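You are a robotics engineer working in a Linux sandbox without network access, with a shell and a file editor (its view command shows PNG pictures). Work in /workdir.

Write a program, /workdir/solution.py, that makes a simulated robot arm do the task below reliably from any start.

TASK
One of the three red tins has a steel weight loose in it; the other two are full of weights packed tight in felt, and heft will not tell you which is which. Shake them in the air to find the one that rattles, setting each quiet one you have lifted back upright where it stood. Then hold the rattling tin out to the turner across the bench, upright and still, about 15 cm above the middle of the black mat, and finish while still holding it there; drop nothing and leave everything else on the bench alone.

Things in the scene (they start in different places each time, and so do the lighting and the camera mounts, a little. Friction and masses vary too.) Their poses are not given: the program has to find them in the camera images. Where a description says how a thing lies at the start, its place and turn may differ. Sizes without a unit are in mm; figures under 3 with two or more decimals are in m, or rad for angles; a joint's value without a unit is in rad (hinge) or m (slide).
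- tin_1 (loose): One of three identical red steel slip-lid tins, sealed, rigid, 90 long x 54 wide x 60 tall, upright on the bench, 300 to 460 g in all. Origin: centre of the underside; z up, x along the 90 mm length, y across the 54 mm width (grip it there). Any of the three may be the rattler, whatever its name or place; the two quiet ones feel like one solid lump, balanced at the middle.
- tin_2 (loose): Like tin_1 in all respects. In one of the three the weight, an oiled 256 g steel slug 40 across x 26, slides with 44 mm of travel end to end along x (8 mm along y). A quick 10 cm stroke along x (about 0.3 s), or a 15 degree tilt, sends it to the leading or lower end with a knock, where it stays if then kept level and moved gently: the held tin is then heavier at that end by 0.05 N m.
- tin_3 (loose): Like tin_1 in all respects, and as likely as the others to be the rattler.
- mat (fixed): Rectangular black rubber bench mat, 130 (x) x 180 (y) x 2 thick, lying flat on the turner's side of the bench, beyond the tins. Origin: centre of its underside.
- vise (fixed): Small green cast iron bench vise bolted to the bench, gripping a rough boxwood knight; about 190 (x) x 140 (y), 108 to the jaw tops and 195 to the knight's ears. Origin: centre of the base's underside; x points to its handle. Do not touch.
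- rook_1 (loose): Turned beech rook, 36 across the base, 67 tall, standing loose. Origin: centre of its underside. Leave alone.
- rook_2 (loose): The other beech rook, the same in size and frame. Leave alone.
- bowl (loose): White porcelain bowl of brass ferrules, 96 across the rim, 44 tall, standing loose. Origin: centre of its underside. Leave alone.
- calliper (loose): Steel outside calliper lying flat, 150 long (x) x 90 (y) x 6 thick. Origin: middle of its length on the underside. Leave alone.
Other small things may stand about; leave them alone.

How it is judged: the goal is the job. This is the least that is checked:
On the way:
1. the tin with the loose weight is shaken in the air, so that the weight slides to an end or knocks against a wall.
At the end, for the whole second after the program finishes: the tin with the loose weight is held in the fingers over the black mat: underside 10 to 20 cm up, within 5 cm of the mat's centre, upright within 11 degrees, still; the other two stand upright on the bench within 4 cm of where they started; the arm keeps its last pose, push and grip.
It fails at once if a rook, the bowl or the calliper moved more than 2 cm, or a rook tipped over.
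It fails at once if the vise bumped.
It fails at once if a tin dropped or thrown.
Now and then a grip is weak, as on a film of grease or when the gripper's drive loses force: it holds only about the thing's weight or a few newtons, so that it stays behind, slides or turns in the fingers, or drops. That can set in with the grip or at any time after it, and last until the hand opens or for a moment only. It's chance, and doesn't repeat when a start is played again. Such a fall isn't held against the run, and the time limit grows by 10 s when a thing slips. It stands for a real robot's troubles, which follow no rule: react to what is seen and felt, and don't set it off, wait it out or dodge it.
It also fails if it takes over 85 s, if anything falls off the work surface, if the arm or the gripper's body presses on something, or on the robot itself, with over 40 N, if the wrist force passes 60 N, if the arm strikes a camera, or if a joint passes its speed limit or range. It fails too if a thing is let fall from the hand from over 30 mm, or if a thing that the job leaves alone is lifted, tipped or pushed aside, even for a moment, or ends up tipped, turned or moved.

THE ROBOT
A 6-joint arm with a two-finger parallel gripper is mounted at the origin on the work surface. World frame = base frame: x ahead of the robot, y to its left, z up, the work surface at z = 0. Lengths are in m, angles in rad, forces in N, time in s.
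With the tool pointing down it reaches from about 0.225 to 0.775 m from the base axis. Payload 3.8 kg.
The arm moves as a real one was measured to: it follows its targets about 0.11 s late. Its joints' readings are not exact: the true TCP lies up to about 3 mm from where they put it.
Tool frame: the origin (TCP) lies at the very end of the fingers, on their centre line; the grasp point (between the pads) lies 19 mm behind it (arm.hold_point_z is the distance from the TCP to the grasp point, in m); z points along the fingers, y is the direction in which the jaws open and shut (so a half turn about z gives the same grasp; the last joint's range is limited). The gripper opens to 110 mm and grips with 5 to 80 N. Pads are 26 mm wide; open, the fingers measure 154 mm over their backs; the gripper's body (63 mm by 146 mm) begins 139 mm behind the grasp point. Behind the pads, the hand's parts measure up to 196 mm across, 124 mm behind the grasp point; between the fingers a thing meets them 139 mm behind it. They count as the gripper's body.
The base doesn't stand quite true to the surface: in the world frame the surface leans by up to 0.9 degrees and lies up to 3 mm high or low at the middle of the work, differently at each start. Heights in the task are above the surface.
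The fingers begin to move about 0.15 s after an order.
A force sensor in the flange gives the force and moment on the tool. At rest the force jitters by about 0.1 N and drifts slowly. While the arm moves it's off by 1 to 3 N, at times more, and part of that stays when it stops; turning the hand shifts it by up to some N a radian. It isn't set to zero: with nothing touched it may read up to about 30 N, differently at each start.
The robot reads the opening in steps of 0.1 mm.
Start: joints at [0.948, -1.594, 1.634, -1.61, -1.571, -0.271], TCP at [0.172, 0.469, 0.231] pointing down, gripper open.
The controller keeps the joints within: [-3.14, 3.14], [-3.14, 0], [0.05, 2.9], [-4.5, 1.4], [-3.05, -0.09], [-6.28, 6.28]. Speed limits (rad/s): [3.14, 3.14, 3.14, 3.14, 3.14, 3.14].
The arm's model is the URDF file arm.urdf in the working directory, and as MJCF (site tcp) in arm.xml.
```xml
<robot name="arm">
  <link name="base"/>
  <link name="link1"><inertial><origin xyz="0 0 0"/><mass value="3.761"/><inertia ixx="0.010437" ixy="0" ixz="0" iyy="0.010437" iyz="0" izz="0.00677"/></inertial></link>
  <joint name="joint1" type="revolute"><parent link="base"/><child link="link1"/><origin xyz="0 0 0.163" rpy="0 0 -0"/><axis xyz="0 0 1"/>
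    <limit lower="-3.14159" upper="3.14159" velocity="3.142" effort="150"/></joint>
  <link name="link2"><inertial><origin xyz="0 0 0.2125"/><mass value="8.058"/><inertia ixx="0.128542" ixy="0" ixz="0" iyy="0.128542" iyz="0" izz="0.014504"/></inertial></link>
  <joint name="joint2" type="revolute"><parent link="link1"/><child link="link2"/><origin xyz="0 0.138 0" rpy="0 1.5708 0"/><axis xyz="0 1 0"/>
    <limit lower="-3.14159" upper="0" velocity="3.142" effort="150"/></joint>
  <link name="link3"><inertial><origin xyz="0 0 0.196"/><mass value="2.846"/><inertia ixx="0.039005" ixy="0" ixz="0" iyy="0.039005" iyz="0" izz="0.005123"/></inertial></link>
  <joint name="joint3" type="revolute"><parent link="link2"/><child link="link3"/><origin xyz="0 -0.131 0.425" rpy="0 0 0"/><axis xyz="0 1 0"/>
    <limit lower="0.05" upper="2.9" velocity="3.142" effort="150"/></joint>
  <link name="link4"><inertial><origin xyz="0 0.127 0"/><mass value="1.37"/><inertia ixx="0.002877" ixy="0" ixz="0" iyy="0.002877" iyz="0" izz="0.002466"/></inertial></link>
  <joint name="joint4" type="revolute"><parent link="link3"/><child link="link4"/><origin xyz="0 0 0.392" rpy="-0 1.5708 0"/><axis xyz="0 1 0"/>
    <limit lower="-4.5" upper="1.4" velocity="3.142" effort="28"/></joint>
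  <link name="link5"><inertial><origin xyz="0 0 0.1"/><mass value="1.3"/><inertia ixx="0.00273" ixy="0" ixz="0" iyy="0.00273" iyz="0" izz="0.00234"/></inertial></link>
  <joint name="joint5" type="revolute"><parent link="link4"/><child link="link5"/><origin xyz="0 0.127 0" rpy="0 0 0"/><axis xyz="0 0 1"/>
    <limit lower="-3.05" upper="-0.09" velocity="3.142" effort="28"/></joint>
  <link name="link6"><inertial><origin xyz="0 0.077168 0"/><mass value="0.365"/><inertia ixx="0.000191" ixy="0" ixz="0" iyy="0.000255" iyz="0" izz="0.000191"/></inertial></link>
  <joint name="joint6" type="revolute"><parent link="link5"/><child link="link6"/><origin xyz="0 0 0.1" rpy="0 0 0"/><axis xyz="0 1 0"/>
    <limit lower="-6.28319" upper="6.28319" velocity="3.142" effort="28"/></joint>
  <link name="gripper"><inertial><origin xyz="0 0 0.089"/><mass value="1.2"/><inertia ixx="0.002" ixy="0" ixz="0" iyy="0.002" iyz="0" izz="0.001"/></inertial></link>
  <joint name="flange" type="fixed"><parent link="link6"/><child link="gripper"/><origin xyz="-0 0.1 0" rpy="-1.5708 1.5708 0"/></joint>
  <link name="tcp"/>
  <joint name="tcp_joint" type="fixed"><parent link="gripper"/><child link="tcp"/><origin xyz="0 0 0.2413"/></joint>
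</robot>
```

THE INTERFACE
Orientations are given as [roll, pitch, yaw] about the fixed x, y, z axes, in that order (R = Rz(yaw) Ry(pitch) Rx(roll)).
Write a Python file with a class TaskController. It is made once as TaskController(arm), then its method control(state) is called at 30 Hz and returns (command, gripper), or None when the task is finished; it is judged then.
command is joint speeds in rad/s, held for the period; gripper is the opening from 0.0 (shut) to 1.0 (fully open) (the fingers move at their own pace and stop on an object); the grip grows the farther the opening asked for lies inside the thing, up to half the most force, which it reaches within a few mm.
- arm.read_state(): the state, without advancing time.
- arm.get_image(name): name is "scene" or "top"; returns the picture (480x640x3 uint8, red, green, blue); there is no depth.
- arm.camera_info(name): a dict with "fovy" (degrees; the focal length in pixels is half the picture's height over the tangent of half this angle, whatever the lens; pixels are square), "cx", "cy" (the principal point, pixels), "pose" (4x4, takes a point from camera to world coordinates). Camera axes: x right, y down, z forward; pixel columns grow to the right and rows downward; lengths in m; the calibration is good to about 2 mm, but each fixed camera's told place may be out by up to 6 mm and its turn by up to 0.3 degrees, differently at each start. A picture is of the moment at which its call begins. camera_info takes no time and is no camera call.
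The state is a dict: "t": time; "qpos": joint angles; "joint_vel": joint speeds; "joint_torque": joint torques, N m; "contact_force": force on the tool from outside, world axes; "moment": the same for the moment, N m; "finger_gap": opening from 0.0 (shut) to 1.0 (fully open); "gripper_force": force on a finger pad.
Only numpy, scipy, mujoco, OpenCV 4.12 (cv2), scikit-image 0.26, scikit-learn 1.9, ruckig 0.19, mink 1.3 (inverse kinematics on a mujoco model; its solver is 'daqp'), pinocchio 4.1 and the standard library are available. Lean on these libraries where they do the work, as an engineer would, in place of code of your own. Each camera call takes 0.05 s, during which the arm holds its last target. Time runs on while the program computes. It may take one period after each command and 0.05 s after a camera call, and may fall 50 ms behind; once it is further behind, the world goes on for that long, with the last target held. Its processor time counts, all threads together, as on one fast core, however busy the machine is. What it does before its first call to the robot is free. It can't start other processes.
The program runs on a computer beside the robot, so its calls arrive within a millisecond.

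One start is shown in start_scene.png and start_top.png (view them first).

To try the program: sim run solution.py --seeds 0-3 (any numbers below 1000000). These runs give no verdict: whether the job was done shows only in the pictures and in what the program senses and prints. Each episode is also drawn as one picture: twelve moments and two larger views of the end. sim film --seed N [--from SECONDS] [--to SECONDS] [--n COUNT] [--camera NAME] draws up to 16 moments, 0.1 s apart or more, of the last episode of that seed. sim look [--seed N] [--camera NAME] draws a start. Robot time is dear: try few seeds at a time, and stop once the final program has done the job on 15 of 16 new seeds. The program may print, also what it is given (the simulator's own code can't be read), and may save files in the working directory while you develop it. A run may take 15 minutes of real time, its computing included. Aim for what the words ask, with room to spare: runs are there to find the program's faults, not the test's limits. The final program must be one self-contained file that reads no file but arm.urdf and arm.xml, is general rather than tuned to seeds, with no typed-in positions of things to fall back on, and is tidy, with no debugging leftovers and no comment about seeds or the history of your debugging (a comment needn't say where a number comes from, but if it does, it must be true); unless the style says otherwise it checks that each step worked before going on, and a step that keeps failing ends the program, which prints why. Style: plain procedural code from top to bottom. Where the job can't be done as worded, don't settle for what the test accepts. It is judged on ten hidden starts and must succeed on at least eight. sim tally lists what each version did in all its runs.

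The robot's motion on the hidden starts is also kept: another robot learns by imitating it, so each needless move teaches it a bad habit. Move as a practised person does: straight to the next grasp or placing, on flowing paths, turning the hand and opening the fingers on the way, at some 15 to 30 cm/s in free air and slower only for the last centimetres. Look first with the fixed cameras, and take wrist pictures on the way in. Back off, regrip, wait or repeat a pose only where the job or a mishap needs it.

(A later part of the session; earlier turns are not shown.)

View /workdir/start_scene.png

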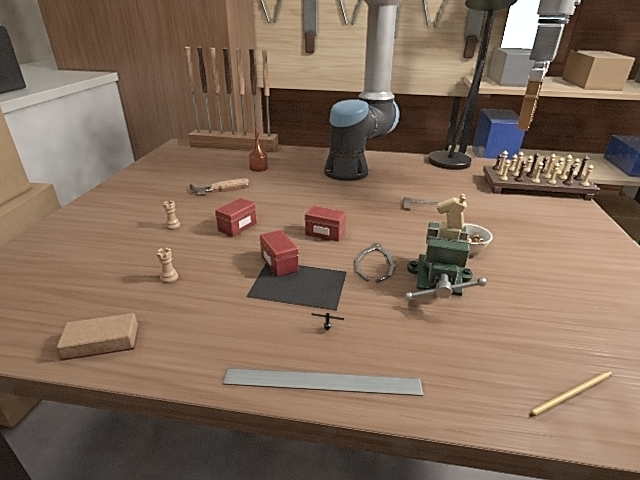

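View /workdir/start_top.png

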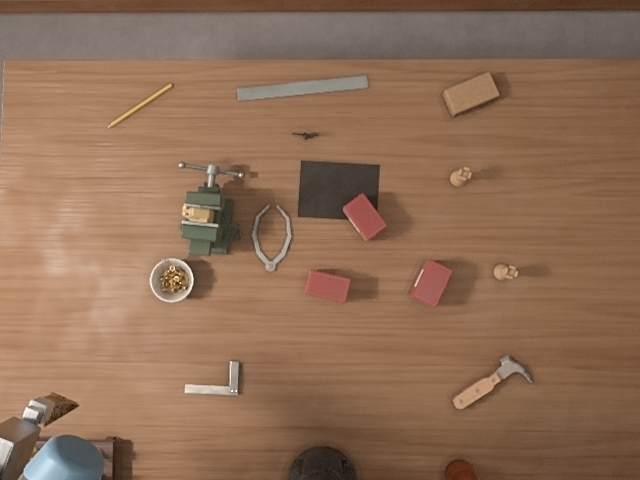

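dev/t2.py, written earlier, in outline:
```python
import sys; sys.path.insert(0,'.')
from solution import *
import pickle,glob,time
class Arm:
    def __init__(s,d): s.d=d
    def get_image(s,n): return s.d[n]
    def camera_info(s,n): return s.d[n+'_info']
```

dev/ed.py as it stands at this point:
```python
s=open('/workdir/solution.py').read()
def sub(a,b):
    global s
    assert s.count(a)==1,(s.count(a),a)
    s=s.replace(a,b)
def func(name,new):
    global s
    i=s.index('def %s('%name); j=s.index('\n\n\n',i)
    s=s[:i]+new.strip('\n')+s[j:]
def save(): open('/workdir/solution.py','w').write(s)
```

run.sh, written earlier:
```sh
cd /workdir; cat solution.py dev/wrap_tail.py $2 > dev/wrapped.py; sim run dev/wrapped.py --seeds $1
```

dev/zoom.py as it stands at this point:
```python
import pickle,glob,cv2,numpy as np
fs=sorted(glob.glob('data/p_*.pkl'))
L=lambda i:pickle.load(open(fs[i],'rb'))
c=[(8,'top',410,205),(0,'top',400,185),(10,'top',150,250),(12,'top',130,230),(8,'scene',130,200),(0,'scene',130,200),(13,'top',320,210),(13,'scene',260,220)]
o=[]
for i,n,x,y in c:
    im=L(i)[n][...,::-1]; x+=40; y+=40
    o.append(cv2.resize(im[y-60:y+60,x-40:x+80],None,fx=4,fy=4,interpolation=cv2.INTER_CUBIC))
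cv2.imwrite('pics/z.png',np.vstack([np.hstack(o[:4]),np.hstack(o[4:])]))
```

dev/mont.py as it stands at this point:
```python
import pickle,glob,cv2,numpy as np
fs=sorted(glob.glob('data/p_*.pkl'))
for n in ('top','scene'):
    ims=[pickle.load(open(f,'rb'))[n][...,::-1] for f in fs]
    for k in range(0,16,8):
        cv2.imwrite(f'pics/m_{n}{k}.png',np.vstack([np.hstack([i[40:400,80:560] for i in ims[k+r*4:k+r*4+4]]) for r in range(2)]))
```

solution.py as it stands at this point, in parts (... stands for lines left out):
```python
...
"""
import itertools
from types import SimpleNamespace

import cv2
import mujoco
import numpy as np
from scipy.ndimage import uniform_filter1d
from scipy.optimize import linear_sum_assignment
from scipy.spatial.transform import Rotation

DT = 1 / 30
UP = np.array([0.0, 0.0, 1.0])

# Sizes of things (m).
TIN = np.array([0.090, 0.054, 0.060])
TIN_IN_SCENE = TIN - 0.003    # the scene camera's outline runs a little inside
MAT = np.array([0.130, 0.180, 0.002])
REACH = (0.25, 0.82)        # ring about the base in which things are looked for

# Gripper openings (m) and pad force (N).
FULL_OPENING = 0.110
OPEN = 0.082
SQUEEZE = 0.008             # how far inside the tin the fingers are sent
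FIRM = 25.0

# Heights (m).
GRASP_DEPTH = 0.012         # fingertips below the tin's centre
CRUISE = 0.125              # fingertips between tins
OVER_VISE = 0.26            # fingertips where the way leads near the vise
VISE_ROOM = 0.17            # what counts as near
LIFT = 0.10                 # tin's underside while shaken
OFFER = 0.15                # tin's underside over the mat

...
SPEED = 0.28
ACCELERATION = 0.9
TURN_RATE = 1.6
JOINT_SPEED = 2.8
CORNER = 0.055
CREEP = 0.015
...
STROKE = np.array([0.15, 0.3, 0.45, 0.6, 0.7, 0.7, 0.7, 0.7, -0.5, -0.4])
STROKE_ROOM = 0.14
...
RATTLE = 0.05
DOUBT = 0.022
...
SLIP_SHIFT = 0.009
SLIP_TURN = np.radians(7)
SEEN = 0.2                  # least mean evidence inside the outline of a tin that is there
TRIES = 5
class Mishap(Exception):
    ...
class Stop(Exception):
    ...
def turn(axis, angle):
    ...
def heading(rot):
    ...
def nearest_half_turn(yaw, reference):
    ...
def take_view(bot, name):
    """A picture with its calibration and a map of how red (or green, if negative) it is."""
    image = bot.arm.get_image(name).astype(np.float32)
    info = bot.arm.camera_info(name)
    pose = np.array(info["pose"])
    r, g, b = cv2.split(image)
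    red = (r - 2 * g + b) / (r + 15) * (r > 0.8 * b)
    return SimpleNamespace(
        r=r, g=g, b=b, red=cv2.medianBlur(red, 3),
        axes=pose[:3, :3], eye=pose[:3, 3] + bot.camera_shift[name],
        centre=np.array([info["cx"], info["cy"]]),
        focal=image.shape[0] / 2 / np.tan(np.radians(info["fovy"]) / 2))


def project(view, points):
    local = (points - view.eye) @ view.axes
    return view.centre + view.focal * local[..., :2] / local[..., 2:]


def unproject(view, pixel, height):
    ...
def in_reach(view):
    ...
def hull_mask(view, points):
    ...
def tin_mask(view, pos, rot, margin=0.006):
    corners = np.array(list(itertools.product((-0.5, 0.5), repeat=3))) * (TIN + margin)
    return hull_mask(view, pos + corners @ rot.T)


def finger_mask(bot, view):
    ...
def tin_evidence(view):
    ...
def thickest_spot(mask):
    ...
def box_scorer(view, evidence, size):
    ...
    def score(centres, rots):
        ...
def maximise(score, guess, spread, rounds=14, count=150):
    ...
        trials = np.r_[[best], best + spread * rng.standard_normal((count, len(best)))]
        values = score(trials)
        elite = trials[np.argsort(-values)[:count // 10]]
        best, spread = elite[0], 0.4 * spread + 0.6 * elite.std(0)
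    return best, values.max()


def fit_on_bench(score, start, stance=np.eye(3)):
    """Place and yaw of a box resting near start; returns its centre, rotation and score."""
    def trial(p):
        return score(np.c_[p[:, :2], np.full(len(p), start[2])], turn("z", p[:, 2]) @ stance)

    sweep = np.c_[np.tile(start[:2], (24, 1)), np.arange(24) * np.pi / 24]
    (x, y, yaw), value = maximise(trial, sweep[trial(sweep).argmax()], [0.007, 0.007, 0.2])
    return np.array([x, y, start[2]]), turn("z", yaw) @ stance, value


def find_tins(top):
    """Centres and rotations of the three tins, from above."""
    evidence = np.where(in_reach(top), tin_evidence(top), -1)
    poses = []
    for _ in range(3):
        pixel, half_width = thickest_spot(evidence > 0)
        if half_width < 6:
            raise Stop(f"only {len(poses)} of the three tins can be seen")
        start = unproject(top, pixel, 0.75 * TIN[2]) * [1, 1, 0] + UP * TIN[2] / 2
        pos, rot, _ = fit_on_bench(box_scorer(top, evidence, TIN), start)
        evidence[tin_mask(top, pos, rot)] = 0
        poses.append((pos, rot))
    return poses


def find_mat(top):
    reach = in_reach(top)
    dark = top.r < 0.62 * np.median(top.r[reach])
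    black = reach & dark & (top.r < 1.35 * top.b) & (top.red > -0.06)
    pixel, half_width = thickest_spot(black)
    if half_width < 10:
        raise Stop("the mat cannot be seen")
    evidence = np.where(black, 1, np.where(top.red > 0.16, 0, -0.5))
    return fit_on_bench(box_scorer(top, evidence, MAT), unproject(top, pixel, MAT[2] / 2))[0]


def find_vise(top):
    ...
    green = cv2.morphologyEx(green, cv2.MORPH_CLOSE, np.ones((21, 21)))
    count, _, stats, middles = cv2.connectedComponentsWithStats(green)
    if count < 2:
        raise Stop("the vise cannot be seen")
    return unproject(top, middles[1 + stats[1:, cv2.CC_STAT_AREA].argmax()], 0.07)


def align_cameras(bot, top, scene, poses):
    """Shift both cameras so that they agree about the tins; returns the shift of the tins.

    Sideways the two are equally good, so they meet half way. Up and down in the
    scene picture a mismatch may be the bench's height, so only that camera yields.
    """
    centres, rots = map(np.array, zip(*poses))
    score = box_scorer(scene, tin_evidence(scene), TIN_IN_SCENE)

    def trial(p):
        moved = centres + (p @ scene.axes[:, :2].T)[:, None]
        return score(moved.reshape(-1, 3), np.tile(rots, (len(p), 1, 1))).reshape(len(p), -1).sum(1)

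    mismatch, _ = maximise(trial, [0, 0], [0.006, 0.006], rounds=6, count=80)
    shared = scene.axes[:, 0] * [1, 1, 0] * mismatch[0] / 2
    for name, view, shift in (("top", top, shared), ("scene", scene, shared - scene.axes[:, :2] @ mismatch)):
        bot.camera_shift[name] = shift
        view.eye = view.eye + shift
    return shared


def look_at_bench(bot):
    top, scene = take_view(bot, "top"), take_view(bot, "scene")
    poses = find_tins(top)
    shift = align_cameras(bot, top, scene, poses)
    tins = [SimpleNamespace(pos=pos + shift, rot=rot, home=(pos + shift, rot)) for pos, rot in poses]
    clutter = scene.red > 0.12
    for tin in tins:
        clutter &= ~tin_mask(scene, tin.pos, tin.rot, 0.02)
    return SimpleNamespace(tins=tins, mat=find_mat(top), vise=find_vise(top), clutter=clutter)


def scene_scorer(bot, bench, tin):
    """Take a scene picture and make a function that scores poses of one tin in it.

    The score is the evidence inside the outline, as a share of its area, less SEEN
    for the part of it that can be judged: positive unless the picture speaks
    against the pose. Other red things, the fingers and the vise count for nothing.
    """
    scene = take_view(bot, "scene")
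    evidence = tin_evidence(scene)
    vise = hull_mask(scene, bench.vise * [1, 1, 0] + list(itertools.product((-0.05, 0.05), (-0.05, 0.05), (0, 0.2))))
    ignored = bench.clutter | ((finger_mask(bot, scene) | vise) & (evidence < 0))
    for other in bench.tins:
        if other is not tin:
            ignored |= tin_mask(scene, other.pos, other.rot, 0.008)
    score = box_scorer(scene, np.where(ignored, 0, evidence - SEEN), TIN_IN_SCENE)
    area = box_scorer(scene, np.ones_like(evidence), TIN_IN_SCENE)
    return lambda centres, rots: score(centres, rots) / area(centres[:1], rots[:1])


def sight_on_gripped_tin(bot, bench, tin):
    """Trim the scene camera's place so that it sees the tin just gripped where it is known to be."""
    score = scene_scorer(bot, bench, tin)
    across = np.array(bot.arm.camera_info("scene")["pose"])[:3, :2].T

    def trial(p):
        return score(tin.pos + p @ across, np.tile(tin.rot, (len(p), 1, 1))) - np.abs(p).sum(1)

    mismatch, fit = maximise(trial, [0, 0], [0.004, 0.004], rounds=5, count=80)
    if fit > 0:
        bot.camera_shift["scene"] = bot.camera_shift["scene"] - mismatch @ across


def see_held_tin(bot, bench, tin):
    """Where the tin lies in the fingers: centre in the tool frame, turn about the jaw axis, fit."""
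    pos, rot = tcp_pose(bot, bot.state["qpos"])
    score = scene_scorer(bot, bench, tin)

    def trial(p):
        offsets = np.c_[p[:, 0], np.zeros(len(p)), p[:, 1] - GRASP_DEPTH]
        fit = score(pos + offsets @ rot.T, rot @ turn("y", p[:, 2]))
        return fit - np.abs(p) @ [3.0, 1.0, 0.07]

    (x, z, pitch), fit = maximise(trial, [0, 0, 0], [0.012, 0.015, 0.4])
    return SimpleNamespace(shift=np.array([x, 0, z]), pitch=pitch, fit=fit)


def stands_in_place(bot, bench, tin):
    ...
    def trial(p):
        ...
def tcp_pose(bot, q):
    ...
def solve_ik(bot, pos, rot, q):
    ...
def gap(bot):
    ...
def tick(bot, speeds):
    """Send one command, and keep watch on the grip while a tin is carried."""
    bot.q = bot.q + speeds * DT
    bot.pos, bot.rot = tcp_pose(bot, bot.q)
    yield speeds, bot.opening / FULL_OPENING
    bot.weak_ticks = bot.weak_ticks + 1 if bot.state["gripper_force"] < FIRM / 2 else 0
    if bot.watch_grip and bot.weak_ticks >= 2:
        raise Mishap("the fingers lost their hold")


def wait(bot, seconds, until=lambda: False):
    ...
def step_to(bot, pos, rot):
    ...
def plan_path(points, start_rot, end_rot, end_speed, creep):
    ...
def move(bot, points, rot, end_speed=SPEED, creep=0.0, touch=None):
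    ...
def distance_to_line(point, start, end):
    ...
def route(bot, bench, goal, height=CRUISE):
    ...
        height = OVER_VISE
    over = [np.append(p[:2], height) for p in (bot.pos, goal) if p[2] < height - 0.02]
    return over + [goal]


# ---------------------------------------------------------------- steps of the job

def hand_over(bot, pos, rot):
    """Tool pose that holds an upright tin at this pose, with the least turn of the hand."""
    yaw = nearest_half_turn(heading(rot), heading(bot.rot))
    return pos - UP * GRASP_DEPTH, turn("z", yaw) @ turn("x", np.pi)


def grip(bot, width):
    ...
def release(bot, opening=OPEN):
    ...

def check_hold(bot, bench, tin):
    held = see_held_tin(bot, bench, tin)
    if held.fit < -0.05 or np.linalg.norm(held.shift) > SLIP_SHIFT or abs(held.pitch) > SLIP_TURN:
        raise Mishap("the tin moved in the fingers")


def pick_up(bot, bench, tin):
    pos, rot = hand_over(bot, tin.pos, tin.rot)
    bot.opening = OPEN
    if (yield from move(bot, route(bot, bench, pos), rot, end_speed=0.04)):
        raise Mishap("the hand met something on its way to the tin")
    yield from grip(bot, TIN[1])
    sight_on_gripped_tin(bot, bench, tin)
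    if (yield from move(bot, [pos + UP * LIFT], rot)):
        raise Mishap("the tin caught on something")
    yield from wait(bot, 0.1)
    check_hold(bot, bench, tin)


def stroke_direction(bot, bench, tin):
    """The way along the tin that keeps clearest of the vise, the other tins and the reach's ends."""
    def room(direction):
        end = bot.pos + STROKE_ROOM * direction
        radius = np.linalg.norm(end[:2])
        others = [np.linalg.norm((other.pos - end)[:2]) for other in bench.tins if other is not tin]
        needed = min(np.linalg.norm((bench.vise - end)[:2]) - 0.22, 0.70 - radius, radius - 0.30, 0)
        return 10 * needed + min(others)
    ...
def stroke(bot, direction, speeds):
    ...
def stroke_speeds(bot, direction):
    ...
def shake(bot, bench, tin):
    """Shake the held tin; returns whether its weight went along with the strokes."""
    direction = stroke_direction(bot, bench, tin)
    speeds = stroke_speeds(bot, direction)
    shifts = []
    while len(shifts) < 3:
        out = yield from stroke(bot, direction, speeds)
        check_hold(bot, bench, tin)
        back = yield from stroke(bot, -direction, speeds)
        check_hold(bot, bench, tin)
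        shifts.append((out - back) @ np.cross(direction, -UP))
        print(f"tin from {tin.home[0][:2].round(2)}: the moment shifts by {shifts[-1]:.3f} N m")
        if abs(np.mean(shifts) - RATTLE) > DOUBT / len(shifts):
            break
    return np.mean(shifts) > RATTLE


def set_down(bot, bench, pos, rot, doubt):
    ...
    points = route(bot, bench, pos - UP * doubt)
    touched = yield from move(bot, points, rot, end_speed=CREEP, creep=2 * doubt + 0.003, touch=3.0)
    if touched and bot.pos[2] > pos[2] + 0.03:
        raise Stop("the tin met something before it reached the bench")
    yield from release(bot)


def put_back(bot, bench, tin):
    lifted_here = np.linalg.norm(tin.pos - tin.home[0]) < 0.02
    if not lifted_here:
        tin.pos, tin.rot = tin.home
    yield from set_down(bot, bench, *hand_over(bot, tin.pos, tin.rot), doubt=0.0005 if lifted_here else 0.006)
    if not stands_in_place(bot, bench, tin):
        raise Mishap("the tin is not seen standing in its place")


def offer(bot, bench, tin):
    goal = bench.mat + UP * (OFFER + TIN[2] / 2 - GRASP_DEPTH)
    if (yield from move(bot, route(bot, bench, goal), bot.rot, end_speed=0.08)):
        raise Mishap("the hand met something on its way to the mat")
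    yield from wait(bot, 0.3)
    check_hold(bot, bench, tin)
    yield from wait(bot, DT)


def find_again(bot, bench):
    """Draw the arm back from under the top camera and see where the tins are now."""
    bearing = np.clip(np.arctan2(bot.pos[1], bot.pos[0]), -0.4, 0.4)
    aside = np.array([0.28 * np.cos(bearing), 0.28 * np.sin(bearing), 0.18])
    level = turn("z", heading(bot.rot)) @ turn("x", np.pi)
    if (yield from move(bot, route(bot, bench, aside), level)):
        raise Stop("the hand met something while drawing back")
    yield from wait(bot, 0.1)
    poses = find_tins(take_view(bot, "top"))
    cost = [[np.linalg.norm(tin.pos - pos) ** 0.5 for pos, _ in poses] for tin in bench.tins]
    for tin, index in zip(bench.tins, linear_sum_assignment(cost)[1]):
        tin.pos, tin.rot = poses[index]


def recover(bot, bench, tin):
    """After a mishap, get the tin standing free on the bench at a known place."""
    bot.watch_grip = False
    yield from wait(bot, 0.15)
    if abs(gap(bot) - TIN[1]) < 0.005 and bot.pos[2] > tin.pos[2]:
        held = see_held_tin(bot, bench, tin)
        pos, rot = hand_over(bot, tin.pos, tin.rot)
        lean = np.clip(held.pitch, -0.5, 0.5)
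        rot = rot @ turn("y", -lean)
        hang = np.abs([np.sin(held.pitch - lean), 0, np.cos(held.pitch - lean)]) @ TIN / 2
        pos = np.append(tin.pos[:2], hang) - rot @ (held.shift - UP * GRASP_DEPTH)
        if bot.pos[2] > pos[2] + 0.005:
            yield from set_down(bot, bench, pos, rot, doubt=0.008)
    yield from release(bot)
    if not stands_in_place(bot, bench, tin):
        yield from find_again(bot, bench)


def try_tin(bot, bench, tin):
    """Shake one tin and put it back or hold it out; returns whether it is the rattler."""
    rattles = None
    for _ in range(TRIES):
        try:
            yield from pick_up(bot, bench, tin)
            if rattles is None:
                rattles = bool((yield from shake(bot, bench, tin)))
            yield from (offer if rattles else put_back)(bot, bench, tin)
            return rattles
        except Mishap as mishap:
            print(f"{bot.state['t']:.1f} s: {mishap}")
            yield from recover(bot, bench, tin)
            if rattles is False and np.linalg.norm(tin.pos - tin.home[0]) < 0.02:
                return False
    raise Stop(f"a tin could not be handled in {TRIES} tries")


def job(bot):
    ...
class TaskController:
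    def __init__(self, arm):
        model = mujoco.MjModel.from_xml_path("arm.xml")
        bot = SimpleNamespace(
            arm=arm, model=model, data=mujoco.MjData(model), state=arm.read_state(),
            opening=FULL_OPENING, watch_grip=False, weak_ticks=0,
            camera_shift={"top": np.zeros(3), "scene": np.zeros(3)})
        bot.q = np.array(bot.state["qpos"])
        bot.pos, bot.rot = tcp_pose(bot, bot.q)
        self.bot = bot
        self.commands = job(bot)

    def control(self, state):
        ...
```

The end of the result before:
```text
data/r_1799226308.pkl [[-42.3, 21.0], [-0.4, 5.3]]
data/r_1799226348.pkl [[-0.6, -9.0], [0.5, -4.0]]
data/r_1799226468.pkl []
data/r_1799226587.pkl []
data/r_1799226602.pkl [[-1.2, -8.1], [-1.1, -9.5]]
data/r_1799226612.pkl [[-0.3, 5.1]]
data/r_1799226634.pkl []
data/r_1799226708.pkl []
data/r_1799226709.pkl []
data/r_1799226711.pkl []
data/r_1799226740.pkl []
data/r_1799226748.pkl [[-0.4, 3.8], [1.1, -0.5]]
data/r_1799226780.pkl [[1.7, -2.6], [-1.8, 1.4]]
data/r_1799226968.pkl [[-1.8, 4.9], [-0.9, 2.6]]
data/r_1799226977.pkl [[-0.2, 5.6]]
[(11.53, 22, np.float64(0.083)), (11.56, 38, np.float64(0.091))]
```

```bash
cd /workdir; cat > dev/t7.py <<'E'
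import sys; sys.path.insert(0,'dev')
from t2 import *
from scipy.ndimage import map_coordinates
from scipy.optimize import least_squares
def base(v,R=None):
    ang=np.linspace(-1.0,1.0,41); rad=np.linspace(.05,.11,121)
    P=np.stack([np.outer(np.cos(ang),rad),np.outer(np.sin(ang),rad),np.zeros((41,121))],-1); u=project(v,P)
    I=map_coordinates(v.r,[u[...,1],u[...,0]],order=1,cval=np.nan)
    G=I[:,6:]-I[:,:-6]; ok=np.isfinite(G[:,20:]).all(1); k=np.nanargmax(np.nan_to_num(G),1)+3
    pts=P[np.arange(41),k][ok][:,:2]
    r=least_squares(lambda p:np.linalg.norm(pts-p[:2],axis=1)-(R or p[2]),[0,0,.075],loss='soft_l1',f_scale=.0005)
    return r.x*1e3,ok.sum(),np.median(np.abs(r.fun))*1e3
ims=[];rows=[]
for f in sorted(glob.glob('data/r_*')):
    log,pics,info=pickle.load(open(f,'rb'))
    bot=TaskController(Arm(dict(top=pics[0][2],scene=pics[1][2],state=pics[0][1],top_info=info['top'],scene_info=info['scene']))).bot
    v0=take_view(bot,'top'); B=base(v0,.0755); free=base(v0); b=look_at_bench(bot); sh=bot.camera_shift['top']*1e3
    bot.arm.d['top']=pics[-2][2]; v=take_view(bot,'top'); sc=box_scorer(v,tin_evidence(v),TIN); o=[]
    for t in b.tins:
        if min(np.linalg.norm(l['tcp']-t.pos) for l in log)>.02: continue
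        p,r,val=fit_on_bench(sc,t.pos); d=((p-t.pos)@t.rot)*1e3; ax=t.rot[:2,1]
        if val>880 and abs(d[0])<5: o.append((ax.round(2).tolist(),'raw',round(d[1]+sh[:2]@ax,1),'base',round(B[0][:2]@ax,1),'fused',round(d[1],1)))
    print(f[-7:],B,free[0],o); ims.append(cv2.resize(pics[0][2][420:,260:380,::-1],None,fx=4,fy=4))
cv2.imwrite('pics/z.png',np.vstack([np.hstack(ims[k:k+4]) for k in (0,4,8)]))
E
python dev/t7.py | sed 's/np.float64//g'
```

View /workdir/pics/z.png

```text
308.pkl (array([-4.766,  9.384, 75.   ]), np.int64(41), (0.7456910902334385)) [ 8.702  9.128 64.334] [([-0.98, 0.18], 'raw', (4.1), 'base', (6.4), 'fused', (5.3))]
348.pkl (array([ 4.941,  0.095, 75.   ]), np.int64(39), (0.652744314887474)) [21.119 -0.683 60.477] [([-0.75, -0.66], 'raw', (-10.1), 'base', (-3.8), 'fused', (-9.0)), ([-0.76, 0.65], 'raw', (-2.5), 'base', (-3.7), 'fused', (-4.0))]
468.pkl (array([ 4.941,  0.095, 75.   ]), np.int64(39), (0.652744314887474)) [21.119 -0.683 60.477] []
587.pkl (array([ 0.157, -5.842, 75.   ]), np.int64(41), (1.0658277168976438)) [18.824 -4.977 58.254] []
602.pkl (array([ 4.941,  0.095, 75.   ]), np.int64(39), (0.652744314887474)) [21.119 -0.683 60.477] [([-0.75, -0.66], 'raw', (-9.2), 'base', (-3.8), 'fused', (-8.1)), ([-0.69, -0.73], 'raw', (-10.7), 'base', (-3.5), 'fused', (-9.5))]
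612.pkl (array([-4.766,  9.384, 75.   ]), np.int64(41), (0.7456910902334385)) [ 8.702  9.128 64.334] [([-0.98, 0.18], 'raw', (3.9), 'base', (6.4), 'fused', (5.1))]
634.pkl (array([-5.539,  2.604, 75.   ]), np.int64(40), (0.293602479112684)) [-4.3    2.525 74.396] []
708.pkl (array([-0.593, -3.816, 75.   ]), np.int64(36), (0.2388353974029367)) [ 0.878 -3.769 74.18 ] []
709.pkl (array([-0.985,  1.959, 75.   ]), np.int64(41), (0.42671280586545346)) [ 9.359 -0.911 65.696] []
711.pkl (array([-4.962, -4.528, 75.   ]), np.int64(41), (0.5038682197249372)) [ 5.544 -6.819 65.754] []
740.pkl (array([ 5.326,  4.049, 75.   ]), np.int64(36), (0.306655776316965)) [ 8.559  3.13  72.457] []
748.pkl (array([-5.539,  2.604, 75.   ]), np.int64(40), (0.293602479112684)) [-4.3    2.525 74.396] [([-0.34, 0.94], 'raw', (4.1), 'base', (4.3), 'fused', (3.8)), ([-0.6, -0.8], 'raw', (-0.7), 'base', (1.2), 'fused', (-0.5))]
780.pkl (array([-1.114, -2.611, 75.   ]), np.int64(41), (0.8751484474496113)) [10.926 -3.847 64.176] [([-0.91, 0.42], 'raw', (-1.5), 'base', (-0.1), 'fused', (-2.6)), ([-0.15, 0.99], 'raw', (3.3), 'base', (-2.4), 'fused', (1.4))]
968.pkl (array([ 1.177,  4.223, 75.   ]), np.int64(39), (0.46812808895088653)) [11.131  2.357 66.703] [([-0.4, 0.92], 'raw', (4.1), 'base', (3.4), 'fused', (4.9)), ([-0.68, 0.73], 'raw', (1.9), 'base', (2.3), 'fused', (2.6))]
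977.pkl (array([-7.81 , -2.535, 75.   ]), np.int64(41), (0.4568855207551792)) [-2.892 -2.762 71.014] [([-0.87, 0.5], 'raw', (4.6), 'base', (5.5), 'fused', (5.6))]
```

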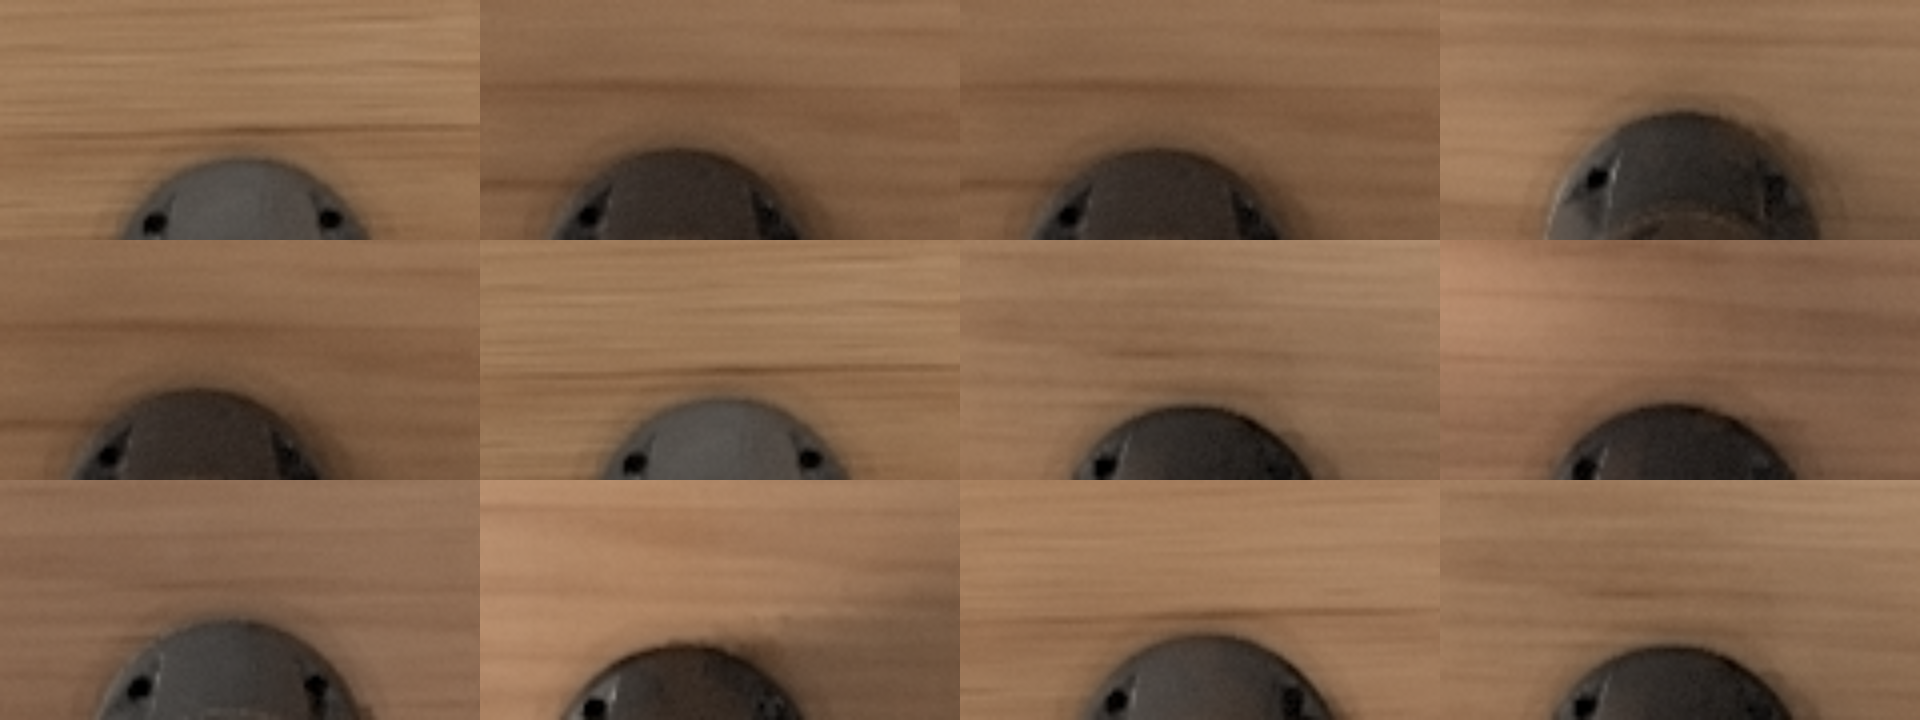

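```bash
cd /workdir; python - <<'E'
import sys; sys.path.insert(0,'dev')
import ed
from ed import *
sub("from scipy.ndimage import uniform_filter1d\nfrom scipy.optimize import linear_sum_assignment","from scipy.ndimage import map_coordinates, uniform_filter1d\nfrom scipy.optimize import least_squares, linear_sum_assignment")
sub("REACH = (0.25, 0.82)        # ring","BASE_RADIUS = 0.074         # the foot of the robot\nREACH = (0.20, 0.82)        # ring")
sub('''# Gripper openings (m) and pad force (N).''','''# Gripper openings (m) and pad forces (N).''')
sub("OPEN = 0.082","OPEN = 0.080")
sub("FIRM = 25.0\n","FIRM = 30.0\nTOUCHING = 0.5\n")
sub("GRASP_DEPTH = 0.012 ","GRASP_DEPTH = 0.008 ")
sub("TRIES = 5","ASTRAY = 0.02               # a tin this far from where it stood is carried back\nTRIES = 6")
func('align_cameras','''
def sight_on_base(bot, top):
    """Trim the top camera's place so that it sees the robot's dark foot centred on the origin."""
    angles, radii = np.linspace(-0.9, 0.9, 41), BASE_RADIUS + np.linspace(-0.022, 0.022, 89)
    spokes = np.c_[np.cos(angles), np.sin(angles), np.zeros(41)]
    pixels = project(top, spokes[:, None] * radii[:, None])
    brightness = map_coordinates(top.r, [pixels[..., 1], pixels[..., 0]], order=1, cval=np.nan)
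    rise = np.nan_to_num(brightness[:, 6:] - brightness[:, :-6])
    rim = (spokes[:, :2] * radii[rise.argmax(1) + 3, None])[rise.max(1) > 10]
    if len(rim) < 20:
        return
    fit = least_squares(lambda centre: np.linalg.norm(rim - centre, axis=1) - BASE_RADIUS,
                        [0, 0], loss="soft_l1", f_scale=0.0005)
    if np.median(np.abs(fit.fun)) < 0.002:
        shift_camera(bot, top, -np.append(fit.x, 0))


def sight_on_tins(bot, scene, score, tins):
    """Trim the scene camera's place so that it sees these tins where they are known to be."""
    centres, rots = np.array([tin.pos for tin in tins]), np.array([tin.rot for tin in tins])
    across = scene.axes[:, :2].T

    def trial(p):
        moved = (centres + (p @ across)[:, None]).reshape(-1, 3)
        return score(moved, np.tile(rots, (len(p), 1, 1))).reshape(len(p), -1).mean(1) - np.abs(p).sum(1)

    mismatch, fit = maximise(trial, [0, 0], [0.005, 0.005], rounds=6, count=80)
    if fit > 0:
        shift_camera(bot, scene, -mismatch @ across)
''')
sub('''def project(view''','''def shift_camera(bot, view, shift):
    view.eye = view.eye + shift
    bot.camera_shift[view.name] = bot.camera_shift[view.name] + shift


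def project(view''')
sub("        r=r, g=g, b=b,","        name=name, r=r, g=g, b=b,")
func('look_at_bench','''
def look_at_bench(bot):
    top, scene = take_view(bot, "top"), take_view(bot, "scene")
    sight_on_base(bot, top)
    tins = [SimpleNamespace(pos=pos, rot=rot, home=(pos, rot), rattles=None, mishaps=0)
            for pos, rot in find_tins(top)]
    sight_on_tins(bot, scene, box_scorer(scene, tin_evidence(scene), TIN_IN_SCENE), tins)
    clutter = scene.red > 0.14
    for tin in tins:
        clutter &= ~tin_mask(scene, tin.pos, tin.rot, 0.02)
    return SimpleNamespace(tins=tins, mat=find_mat(top), vise=find_vise(top), clutter=clutter)
''')
i=ed.s.index('def sight_on_gripped_tin'); j=ed.s.index('def see_held_tin'); ed.s=ed.s[:i]+ed.s[j:]
sub('''def scene_scorer(bot, bench, tin):
    """Take a scene picture and make a function that scores poses of one tin in it.''','''def scene_scorer(bot, bench, scene, tin):
    """Make a function that scores poses of one tin in a scene picture.''')
sub('''    scene = take_view(bot, "scene")
    evidence = tin_evidence(scene)
    vise = hull_mask(scene, bench.vise * [1, 1, 0] + list(itertools.product((-0.05, 0.05), (-0.05, 0.05), (0, 0.2))))
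''','''    evidence = tin_evidence(scene)
    vise = hull_mask(scene, np.append(bench.vise[:2], 0.1) + CUBE * [0.1, 0.1, 0.2])
''')
sub('''    corners = np.array(list(itertools.product((-0.5, 0.5), repeat=3))) * (TIN + margin)
    return hull_mask(view, pos + corners @ rot.T)''','''    return hull_mask(view, pos + (CUBE * (TIN + margin)) @ rot.T)''')
sub('''UP = np.array([0.0, 0.0, 1.0])
''','''UP = np.array([0.0, 0.0, 1.0])
CUBE = np.array(list(itertools.product((-0.5, 0.5), repeat=3)))
''')
ed.s=ed.s.replace("score = scene_scorer(bot, bench, tin)",'score = scene_scorer(bot, bench, take_view(bot, "scene"), tin)')
sub('''def find_mat(top):''','''def lies_tipped(top, pos):
    """Whether the tin near pos looks more like one on its side or its end than an upright one."""
    near = tin_mask(top, pos, np.eye(3), 0.06)
    score = box_scorer(top, np.where(near, np.maximum(tin_evidence(top), -0.6), -0.6), TIN)
    stances = (np.eye(3), turn("x", np.pi / 2), turn("y", np.pi / 2))
    upright, *tipped = [fit_on_bench(score, np.append(pos[:2], np.abs(stance[2]) @ TIN / 2), stance)[2]
                        for stance in stances]
    return max(tipped) > upright


def find_mat(top):''')
sub('''    bot.weak_ticks = bot.weak_ticks + 1 if bot.state["gripper_force"] < FIRM / 2 else 0
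    if bot.watch_grip and bot.weak_ticks >= 2:
''','''    bot.weak_ticks = bot.weak_ticks + 1 if bot.state["gripper_force"] < bot.least_grip else 0
    if bot.weak_ticks >= 2:
''')
sub("watch_grip=False","least_grip=-np.inf")
func('grip','''
def grip(bot):
    bot.opening = TIN[1] - SQUEEZE
    firm = yield from wait(bot, 0.7, until=lambda: bot.state["gripper_force"] > FIRM)
    yield from wait(bot, DT)
    if not tin_between_fingers(bot):
        raise Mishap("the fingers did not close on the tin")
    if not firm:
        raise Mishap("the grip is weak")
    bot.least_grip = FIRM
''')
sub("def grip(bot):",'''def tin_between_fingers(bot):
    return -0.005 < gap(bot) - TIN[1] < 0.002 and bot.state["gripper_force"] > TOUCHING


def grip(bot):''')
func('release','''
def release(bot):
    bot.least_grip = -np.inf
    bot.opening = OPEN
    if not (yield from wait(bot, 1.5, until=lambda: gap(bot) > OPEN - 0.010)):
        raise Stop("the fingers do not open")
''')
sub('''        raise Mishap("the tin moved in the fingers")
''','''        raise Mishap("the tin moved in the fingers")
    tin.sag = max(held.shift[2], 0) + abs(held.pitch) * TIN[0] / 2
''')
sub("rattles=None, mishaps=0","rattles=None, sag=0.0, mishaps=0")
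func('pick_up','''
def pick_up(bot, bench, tin):
    """Grip the tin and lift it. One that has strayed may have close neighbours: feel the way in."""
    pos, rot = hand_over(bot, tin.pos, tin.rot)
    bot.opening = OPEN
    manner = dict(end_speed=0.03, creep=0.045, touch=6.0) if is_astray(tin) else dict(end_speed=0.04)
    if (yield from move(bot, route(bot, bench, pos), rot, **manner)):
        raise Mishap("the hand met something on its way to the tin")
    yield from grip(bot)
    scene = take_view(bot, "scene")
    sight_on_tins(bot, scene, scene_scorer(bot, bench, scene, tin), [tin])
    if (yield from move(bot, [pos + UP * LIFT], rot)):
        raise Mishap("the tin caught on something")
    yield from wait(bot, 0.1)
    check_hold(bot, bench, tin)
''')
sub("def hand_over(",'''def is_astray(tin):
    return np.linalg.norm(tin.pos - tin.home[0]) > ASTRAY


def hand_over(''')
func('put_back','''
def put_back(bot, bench, tin):
    """Stand the tin where it stood. If it was lifted elsewhere, the height there is less sure."""
    doubt = 0.006 if is_astray(tin) else 0.0005
    if is_astray(tin):
        tin.pos, tin.rot = tin.home
    pos, rot = hand_over(bot, tin.pos, tin.rot)
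    yield from set_down(bot, bench, pos + UP * tin.sag / 2, rot, doubt + tin.sag / 2)
    if not stands_in_place(bot, bench, tin):
        raise Mishap("the tin is not seen standing in its place")
''')
func('find_again','''
def find_again(bot, bench):
    """Draw the arm back from under the top camera and see where the tins are now."""
    bearing = np.arctan2(bot.pos[1], bot.pos[0])
    bearing -= np.copysign(0.6, bearing)
    aside = np.array([0.28 * np.cos(bearing), 0.28 * np.sin(bearing), 0.18])
    level = turn("z", heading(bot.rot)) @ turn("x", np.pi)
    if (yield from move(bot, route(bot, bench, aside), level)):
        raise Stop("the hand met something while drawing back")
    yield from wait(bot, 0.1)
    top = take_view(bot, "top")
    poses = find_tins(top)
    cost = [[np.linalg.norm(tin.pos - pos) ** 0.5 for pos, _ in poses] for tin in bench.tins]
    for tin, index in zip(bench.tins, linear_sum_assignment(cost)[1]):
        tin.pos, tin.rot = poses[index]
        if is_astray(tin) and lies_tipped(top, tin.pos):
            raise Stop("a tin has fallen over")
''')
func('recover','''
def recover(bot, bench, tin):
    """After a mishap, get the tin standing free on the bench at a known place."""
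    bot.least_grip = -np.inf
    height = max(bot.pos[2], tcp_pose(bot, bot.state["qpos"])[0][2])
    yield from step_to(bot, np.append(bot.pos[:2], height), bot.rot)
    yield from wait(bot, 0.15)
    if tin_between_fingers(bot) and bot.pos[2] > tin.pos[2]:
        yield from lower_slipped_tin(bot, bench, tin)
    yield from release(bot)
    if not stands_in_place(bot, bench, tin):
        yield from find_again(bot, bench)
''')
sub("def recover(",'''def lower_slipped_tin(bot, bench, tin):
    """Set the tin down where it was lifted, leaning the hand so that it comes down level."""
    held = see_held_tin(bot, bench, tin)
    pos, rot = hand_over(bot, tin.pos, tin.rot)
    if held.fit > 0 and held.shift[2] > -0.01:
        lean = np.clip(held.pitch, -0.5, 0.5)
        rot = rot @ turn("y", -lean)
        hang = np.abs([np.sin(held.pitch - lean), 0, np.cos(held.pitch - lean)]) @ TIN / 2
        pos, doubt = np.append(tin.pos[:2], hang) - rot @ (held.shift - UP * GRASP_DEPTH), 0.008
    else:
        pos, doubt = pos + UP * 0.02, 0.022
    if bot.pos[2] > pos[2] - doubt / 2:
        bot.least_grip = TOUCHING
        yield from set_down(bot, bench, pos, rot, doubt)


def recover(''')
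i=ed.s.index('def try_tin'); j=ed.s.index('class TaskController')
ed.s=ed.s[:i]+'''def choose_tin(bot, bench):
    """A tin that a fall has left astray comes first, then the rattler, then the nearest untried."""
    waiting = [tin for tin in bench.tins if tin.rattles is not False or is_astray(tin)]
    return min(waiting, default=None, key=lambda tin: (
        tin.rattles or not is_astray(tin), not tin.rattles, np.linalg.norm(tin.pos - bot.pos)))


def search(bot, bench):
    """Try the tins in turn; returns whether it ends with the rattler held over the mat."""
    for tin in bench.tins:
        tin.rattles = None
    in_trouble = False
    while True:
        try:
            if in_trouble:
                yield from recover(bot, bench, tin)
                in_trouble = False
            tin = choose_tin(bot, bench)
            if tin is None:
                return False
            yield from pick_up(bot, bench, tin)
            if tin.rattles is None:
                tin.rattles = yield from shake(bot, bench, tin)
            if tin.rattles:
                yield from offer(bot, bench, tin)
                return True
            yield from put_back(bot, bench, tin)
        except Mishap as mishap:
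            print(f"{bot.state['t']:.1f} s: {mishap}")
            in_trouble = True
            tin.mishaps += 1
            if tin.mishaps >= TRIES:
                raise Stop(f"a tin could not be handled in {TRIES} tries")


def job(bot):
    try:
        bench = look_at_bench(bot)
        for _ in range(2):
            if (yield from search(bot, bench)):
                print("holding the rattling tin over the mat")
                return
        raise Stop("no tin rattled, though each was shaken twice")
    except Stop as reason:
        print(f"stopped: {reason}")


'''+ed.s[j:]
sub("return np.mean(shifts) > RATTLE","return bool(np.mean(shifts) > RATTLE)")
sub("np.where(near, np.maximum(tin_evidence(top), -0.6), -0.6)","np.where(near, tin_evidence(top), -0.6)")
save()
E
cat > dev/t8.py <<'E'
import sys; sys.path.insert(0,'dev')
from t2 import *
import solution as S
for i,f in enumerate(sorted(glob.glob('data/p_*.pkl'))):
    d=pickle.load(open(f,'rb')); bot=TaskController(Arm(d)).bot; b=look_at_bench(bot); top=take_view(bot,'top'); M=[]
    for t in b.tins:
        sc=box_scorer(top,np.where(tin_mask(top,t.pos,np.eye(3),.06),tin_evidence(top),-.6),TIN)
        v=[fit_on_bench(sc,np.append(t.pos[:2],np.abs(s[2])@TIN/2),s)[2] for s in (np.eye(3),turn('x',np.pi/2),turn('y',np.pi/2))]; M.append((int(v[1]-v[0]),int(v[2]-v[0])))
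    print(i,bot.camera_shift['top']*1e3,bot.camera_shift['scene']*1e3,M,[bool(stands_in_place(bot,b,t)) for t in b.tins])
E
python dev/t8.py
```

```text
0 [ 2.845 -9.303  0.   ] [-2.718 -1.331  4.457] [(16, -269), (-47, -314), (-21, -248)] [True, True, True]
1 [-4.049 -2.74   0.   ] [ 5.674 -2.263 -7.639] [(-1, -337), (-26, -310), (-3, -317)] [True, True, True]
2 [-6.725 -0.2    0.   ] [-1.18  -3.174  2.439] [(58, -293), (-29, -320), (-22, -348)] [True, True, True]
3 [-1.826  4.974  0.   ] [-2.151 -0.228  3.061] [(-26, -256), (-8, -286), (-31, -274)] [True, True, True]
4 [ 3.766 -2.588  0.   ] [ 4.804 -3.118 -6.892] [(58, -237), (-3, -318), (-1, -305)] [True, True, True]
5 [-0.901 -1.907  0.   ] [-0.439  2.457  0.183] [(-40, -340), (21, -299), (58, -235)] [True, True, True]
6 [3.21  4.633 0.   ] [ 1.54   2.601 -2.731] [(19, -317), (-31, -316), (-12, -248)] [True, True, True]
7 [-1.126  3.854  0.   ] [ 1.938 -1.606 -2.56 ] [(13, -339), (71, -324), (-3, -331)] [True, True, True]
8 [-6.916 -3.786  0.   ] [ 0.827 -4.855 -0.209] [(-26, -377), (-15, -254), (-7, -237)] [True, True, True]
9 [-0.704  1.672  0.   ] [-1.345 -2.453  2.886] [(17, -312), (-34, -376), (-27, -316)] [True, True, True]
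10 [ 0.321 -1.345  0.   ] [ 1.018 -6.99  -0.106] [(-20, -251), (30, -299), (-40, -328)] [True, True, True]
11 [6.136 2.358 0.   ] [-1.282  4.222  0.836] [(-42, -321), (-43, -269), (33, -284)] [True, True, True]
12 [-2.836 -4.384  0.   ] [-3.36  -3.449  5.664] [(-54, -329), (-8, -298), (-3, -252)] [True, True, True]
13 [-3.76  -2.796  0.   ] [ 0.996 -3.824 -0.79 ] [(-36, -275), (14, -308), (-41, -332)] [True, True, True]
14 [ 0.183 -1.552  0.   ] [-2.922 -2.126  4.628] [(-46, -343), (-25, -296), (-44, -237)] [True, True, True]
15 [ 2.106 -2.428  0.   ] [ 0.21  -1.43  -0.037] [(83, -259), (-14, -368), (12, -267)] [True, True, True]
```

```bash
cd /workdir; python - <<'E'
import sys; sys.path.insert(0,'dev')
from ed import *
func('lies_tipped','''
def lies_tipped(top, tin):
    """Whether a whole red lid is missing: a tin on its side shows a label, one on end is short."""
    lid = hull_mask(top, tin.pos + UP * TIN[2] / 2 + (CUBE * (TIN - 0.01) * [1, 1, 0]) @ tin.rot.T)
    return np.mean(tin_evidence(top)[lid] > 0) < 0.92
''')
sub("lies_tipped(top, tin.pos)","lies_tipped(top, tin)")
sub("def fit_on_bench(score, start, stance=np.eye(3)):\n    \"\"\"Place and yaw of a box resting near start; returns its centre, rotation and score.\"\"\"","def fit_on_bench(score, start):\n    \"\"\"Centre and rotation of an upright box resting near start.\"\"\"")
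sub('turn("z", p[:, 2]) @ stance)','turn("z", p[:, 2]))')
sub('(x, y, yaw), value = maximise','(x, y, yaw), _ = maximise')
sub('turn("z", yaw) @ stance, value','turn("z", yaw)')
sub("pos, rot, _ = fit_on_bench","pos, rot = fit_on_bench")
save()
E
python - <<'E'
import sys; sys.path.insert(0,'dev')
from t2 import *
o=[]
for i,f in enumerate(sorted(glob.glob('data/p_*.pkl'))):
    d=pickle.load(open(f,'rb')); bot=TaskController(Arm(d)).bot; b=look_at_bench(bot); top=take_view(bot,'top')
    for tin in b.tins: o.append(np.mean(tin_evidence(top)[hull_mask(top, tin.pos + UP * TIN[2] / 2 + (CUBE * (TIN - 0.01) * [1, 1, 0]) @ tin.rot.T)]>0))
print(min(o))
E
cat > dev/x_weak.py <<'E'

# emulated trouble: a light pinch (opening just inside the tin) for a moment or until the hand opens
_T2=TaskController; _stroke=stroke; _sd=set_down; _offer=offer; _fa=find_again
import random
_R=random.SystemRandom()
def _arm_it(bot,what,delay):
    if not hasattr(bot,'plan'):
        k=MODES[int(abs(bot.state['contact_force'][0])*1000+_R.random()*1000)%len(MODES)] ; bot.plan=k; print('   PLAN',k)
    if bot.plan[0]==what and not hasattr(bot,'t_drop'): bot.t_drop=bot.state['t']+delay
def stroke(bot,d,v):
    _arm_it(bot,'stroke',_R.uniform(-.0,.15)); return (yield from _stroke(bot,d,v))
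def offer(bot,b,t):
    _arm_it(bot,'carry',.2); return (yield from _offer(bot,b,t))
def find_again(bot,bench):
    yield from _fa(bot,bench); print('   found',[((t.pos-t.home[0])*1e3).round().tolist() for t in bench.tins])
class TaskController(_T2):
    def control(s,st):
        c=_T2.control(s,st); b=s.bot
        if c is not None and hasattr(b,'t_drop') and 0<=st['t']-b.t_drop<b.plan[2]:
            if b.opening>.07: b.t_drop=-1e9
            else: c=(c[0],b.plan[1]/110)
        return c
E
cat dev/x_weak.py > dev/x1.py; echo "MODES=[('stroke',53.7,99),('stroke',54.3,.05),('carry',53.85,99),('stroke',53.3,99)]" >> dev/x1.py; sh dev/run.sh 10-13 dev/x1.py
```

```text
1.0
seed 10: ran (15.6 s, 0.13 s of it while the program computed)
  peaks (forces smoothed over 0.04 s; joint_speed as a share of its limit): {'wrist_N': 14.8, 'joint_speed': 0.63}
  printed:
       held 3.7 [0.8 0.1] -0.0 0.47
       PLAN ('stroke', 53.7, 99)
    4.0 s: the fingers lost their hold
       held 4.2 [ 9.1 16.4] -0.8 0.38
    4.3 s: the fingers lost their hold
       stands False
       found [[0.0, -0.0, 0.0], [-0.0, 0.0, 0.0], [-78.0, -114.0, 0.0]]
       held 10.3 [-0.  -0.1] -0.3 0.45
       held 11.2 [-0. -0.] -0.1 0.46
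       held 12.1 [ 0.  -0.1] -0.1 0.46
    tin from [0.4  0.18]: the moment shifts by 0.105 N m
       held 14.1 [-0.   0.8] 0.3 0.48
    holding the rattling tin over the mat
    data/r_1799227247.pkl
seed 11: ran (27.49 s, 0.07 s of it while the program computed)
  peaks (forces smoothed over 0.04 s; joint_speed as a share of its limit): {'wrist_N': 16.96, 'joint_speed': 0.67}
  printed:
       held 3.7 [-0.1  0. ] -0.0 0.52
       PLAN ('stroke', 53.3, 99)
    4.0 s: the fingers lost their hold
       held 4.2 [-0.8  0.2] -0.4 0.52
       stands True
       held 8.4 [-0.1 -0. ] -0.2 0.52
       held 9.3 [-0.1  0.2] -0.3 0.52
       held 10.2 [-0.  -0.1] -0.3 0.51
    tin from [0.41 0.18]: the moment shifts by 0.008 N m
       stands True
       held 15.2 [0.  2.3] -0.8 0.51
       held 16.1 [-0.3  3.7] -0.1 0.48
       held 17.0 [-0.   2.9] -0.1 0.5
    tin from [ 0.5  -0.02]: the moment shifts by 0.009 N m
       stands True
       held 22.3 [0.1 0.7] -0.5 0.76
       held 23.1 [ 0.  -1.1] -2.8 0.75
       held 24.0 [-0.  0.] -0.0 0.76
    tin from [ 0.4 -0.3]: the moment shifts by 0.120 N m
       held 26.0 [0.  0.2] -0.2 0.7
    holding the rattling tin over the mat
    data/r_1799227277.pkl
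seed 12: ran (30.27 s, 0.09 s of it while the program computed)
  peaks (forces smoothed over 0.04 s; joint_speed as a share of its limit): {'wrist_N': 16.46, 'joint_speed': 0.71}
  printed:
       held 3.7 [ 0.  -0.8] -0.0 0.58
       PLAN ('stroke', 53.7, 99)
    4.0 s: the fingers lost their hold
       stands False
       found [[-197.0, -85.0, 0.0], [0.0, 0.0, 0.0], [0.0, 0.0, 0.0]]
       held 10.0 [0.  0.1] 0.5 0.55
       held 10.9 [-0.   0.2] 0.1 0.55
       held 11.7 [0.  0.7] 0.7 0.56
    tin from [0.45 0.22]: the moment shifts by -0.003 N m
       stands True
       held 17.5 [-0.1 -1.1] -0.0 0.49
       held 18.3 [ 0.  -1.2] 1.4 0.52
       held 19.2 [-0.1 -1.1] -0.0 0.49
    tin from [0.52 0.11]: the moment shifts by 0.028 N m
       held 20.1 [ 0. -1.] 1.8 0.52
       held 21.0 [-0.1 -1.1] -0.0 0.49
    tin from [0.52 0.11]: the moment shifts by 0.010 N m
       stands True
       held 25.9 [-0.  -0.1] 0.0 0.74
       held 26.8 [-0. -0.] -0.1 0.74
       held 27.7 [-0.  -0.1] -0.0 0.74
    tin from [ 0.62 -0.05]: the moment shifts by 0.131 N m
       held 28.8 [-0.  -0.9] 0.7 0.78
    holding the rattling tin over the mat
    data/r_1799227277.pkl
seed 13: ran (8.95 s, 0.07 s of it while the program computed)
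  peaks (forces smoothed over 0.04 s; joint_speed as a share of its limit): {'wrist_N': 14.96, 'joint_speed': 0.44}
  printed:
       held 4.3 [-0.   0.8] 0.6 0.48
       PLAN ('stroke', 54.3, 0.05)
       held 5.2 [-0.   0.2] 2.1 0.5
       held 6.1 [-0.2 -0.4] -1.6 0.47
    tin from [0.49 0.02]: the moment shifts by 0.106 N m
       held 7.5 [-0. -0.] -0.3 0.32
    holding the rattling tin over the mat
    data/r_1799227229.pkl
seed 10 drawn, picture: /workdir/pics/film_40_10.png
seed 11 drawn, picture: /workdir/pics/film_40_11.png
seed 12 drawn, picture: /workdir/pics/film_40_12.png
seed 13 drawn, picture: /workdir/pics/film_40_13.png
4 run
```

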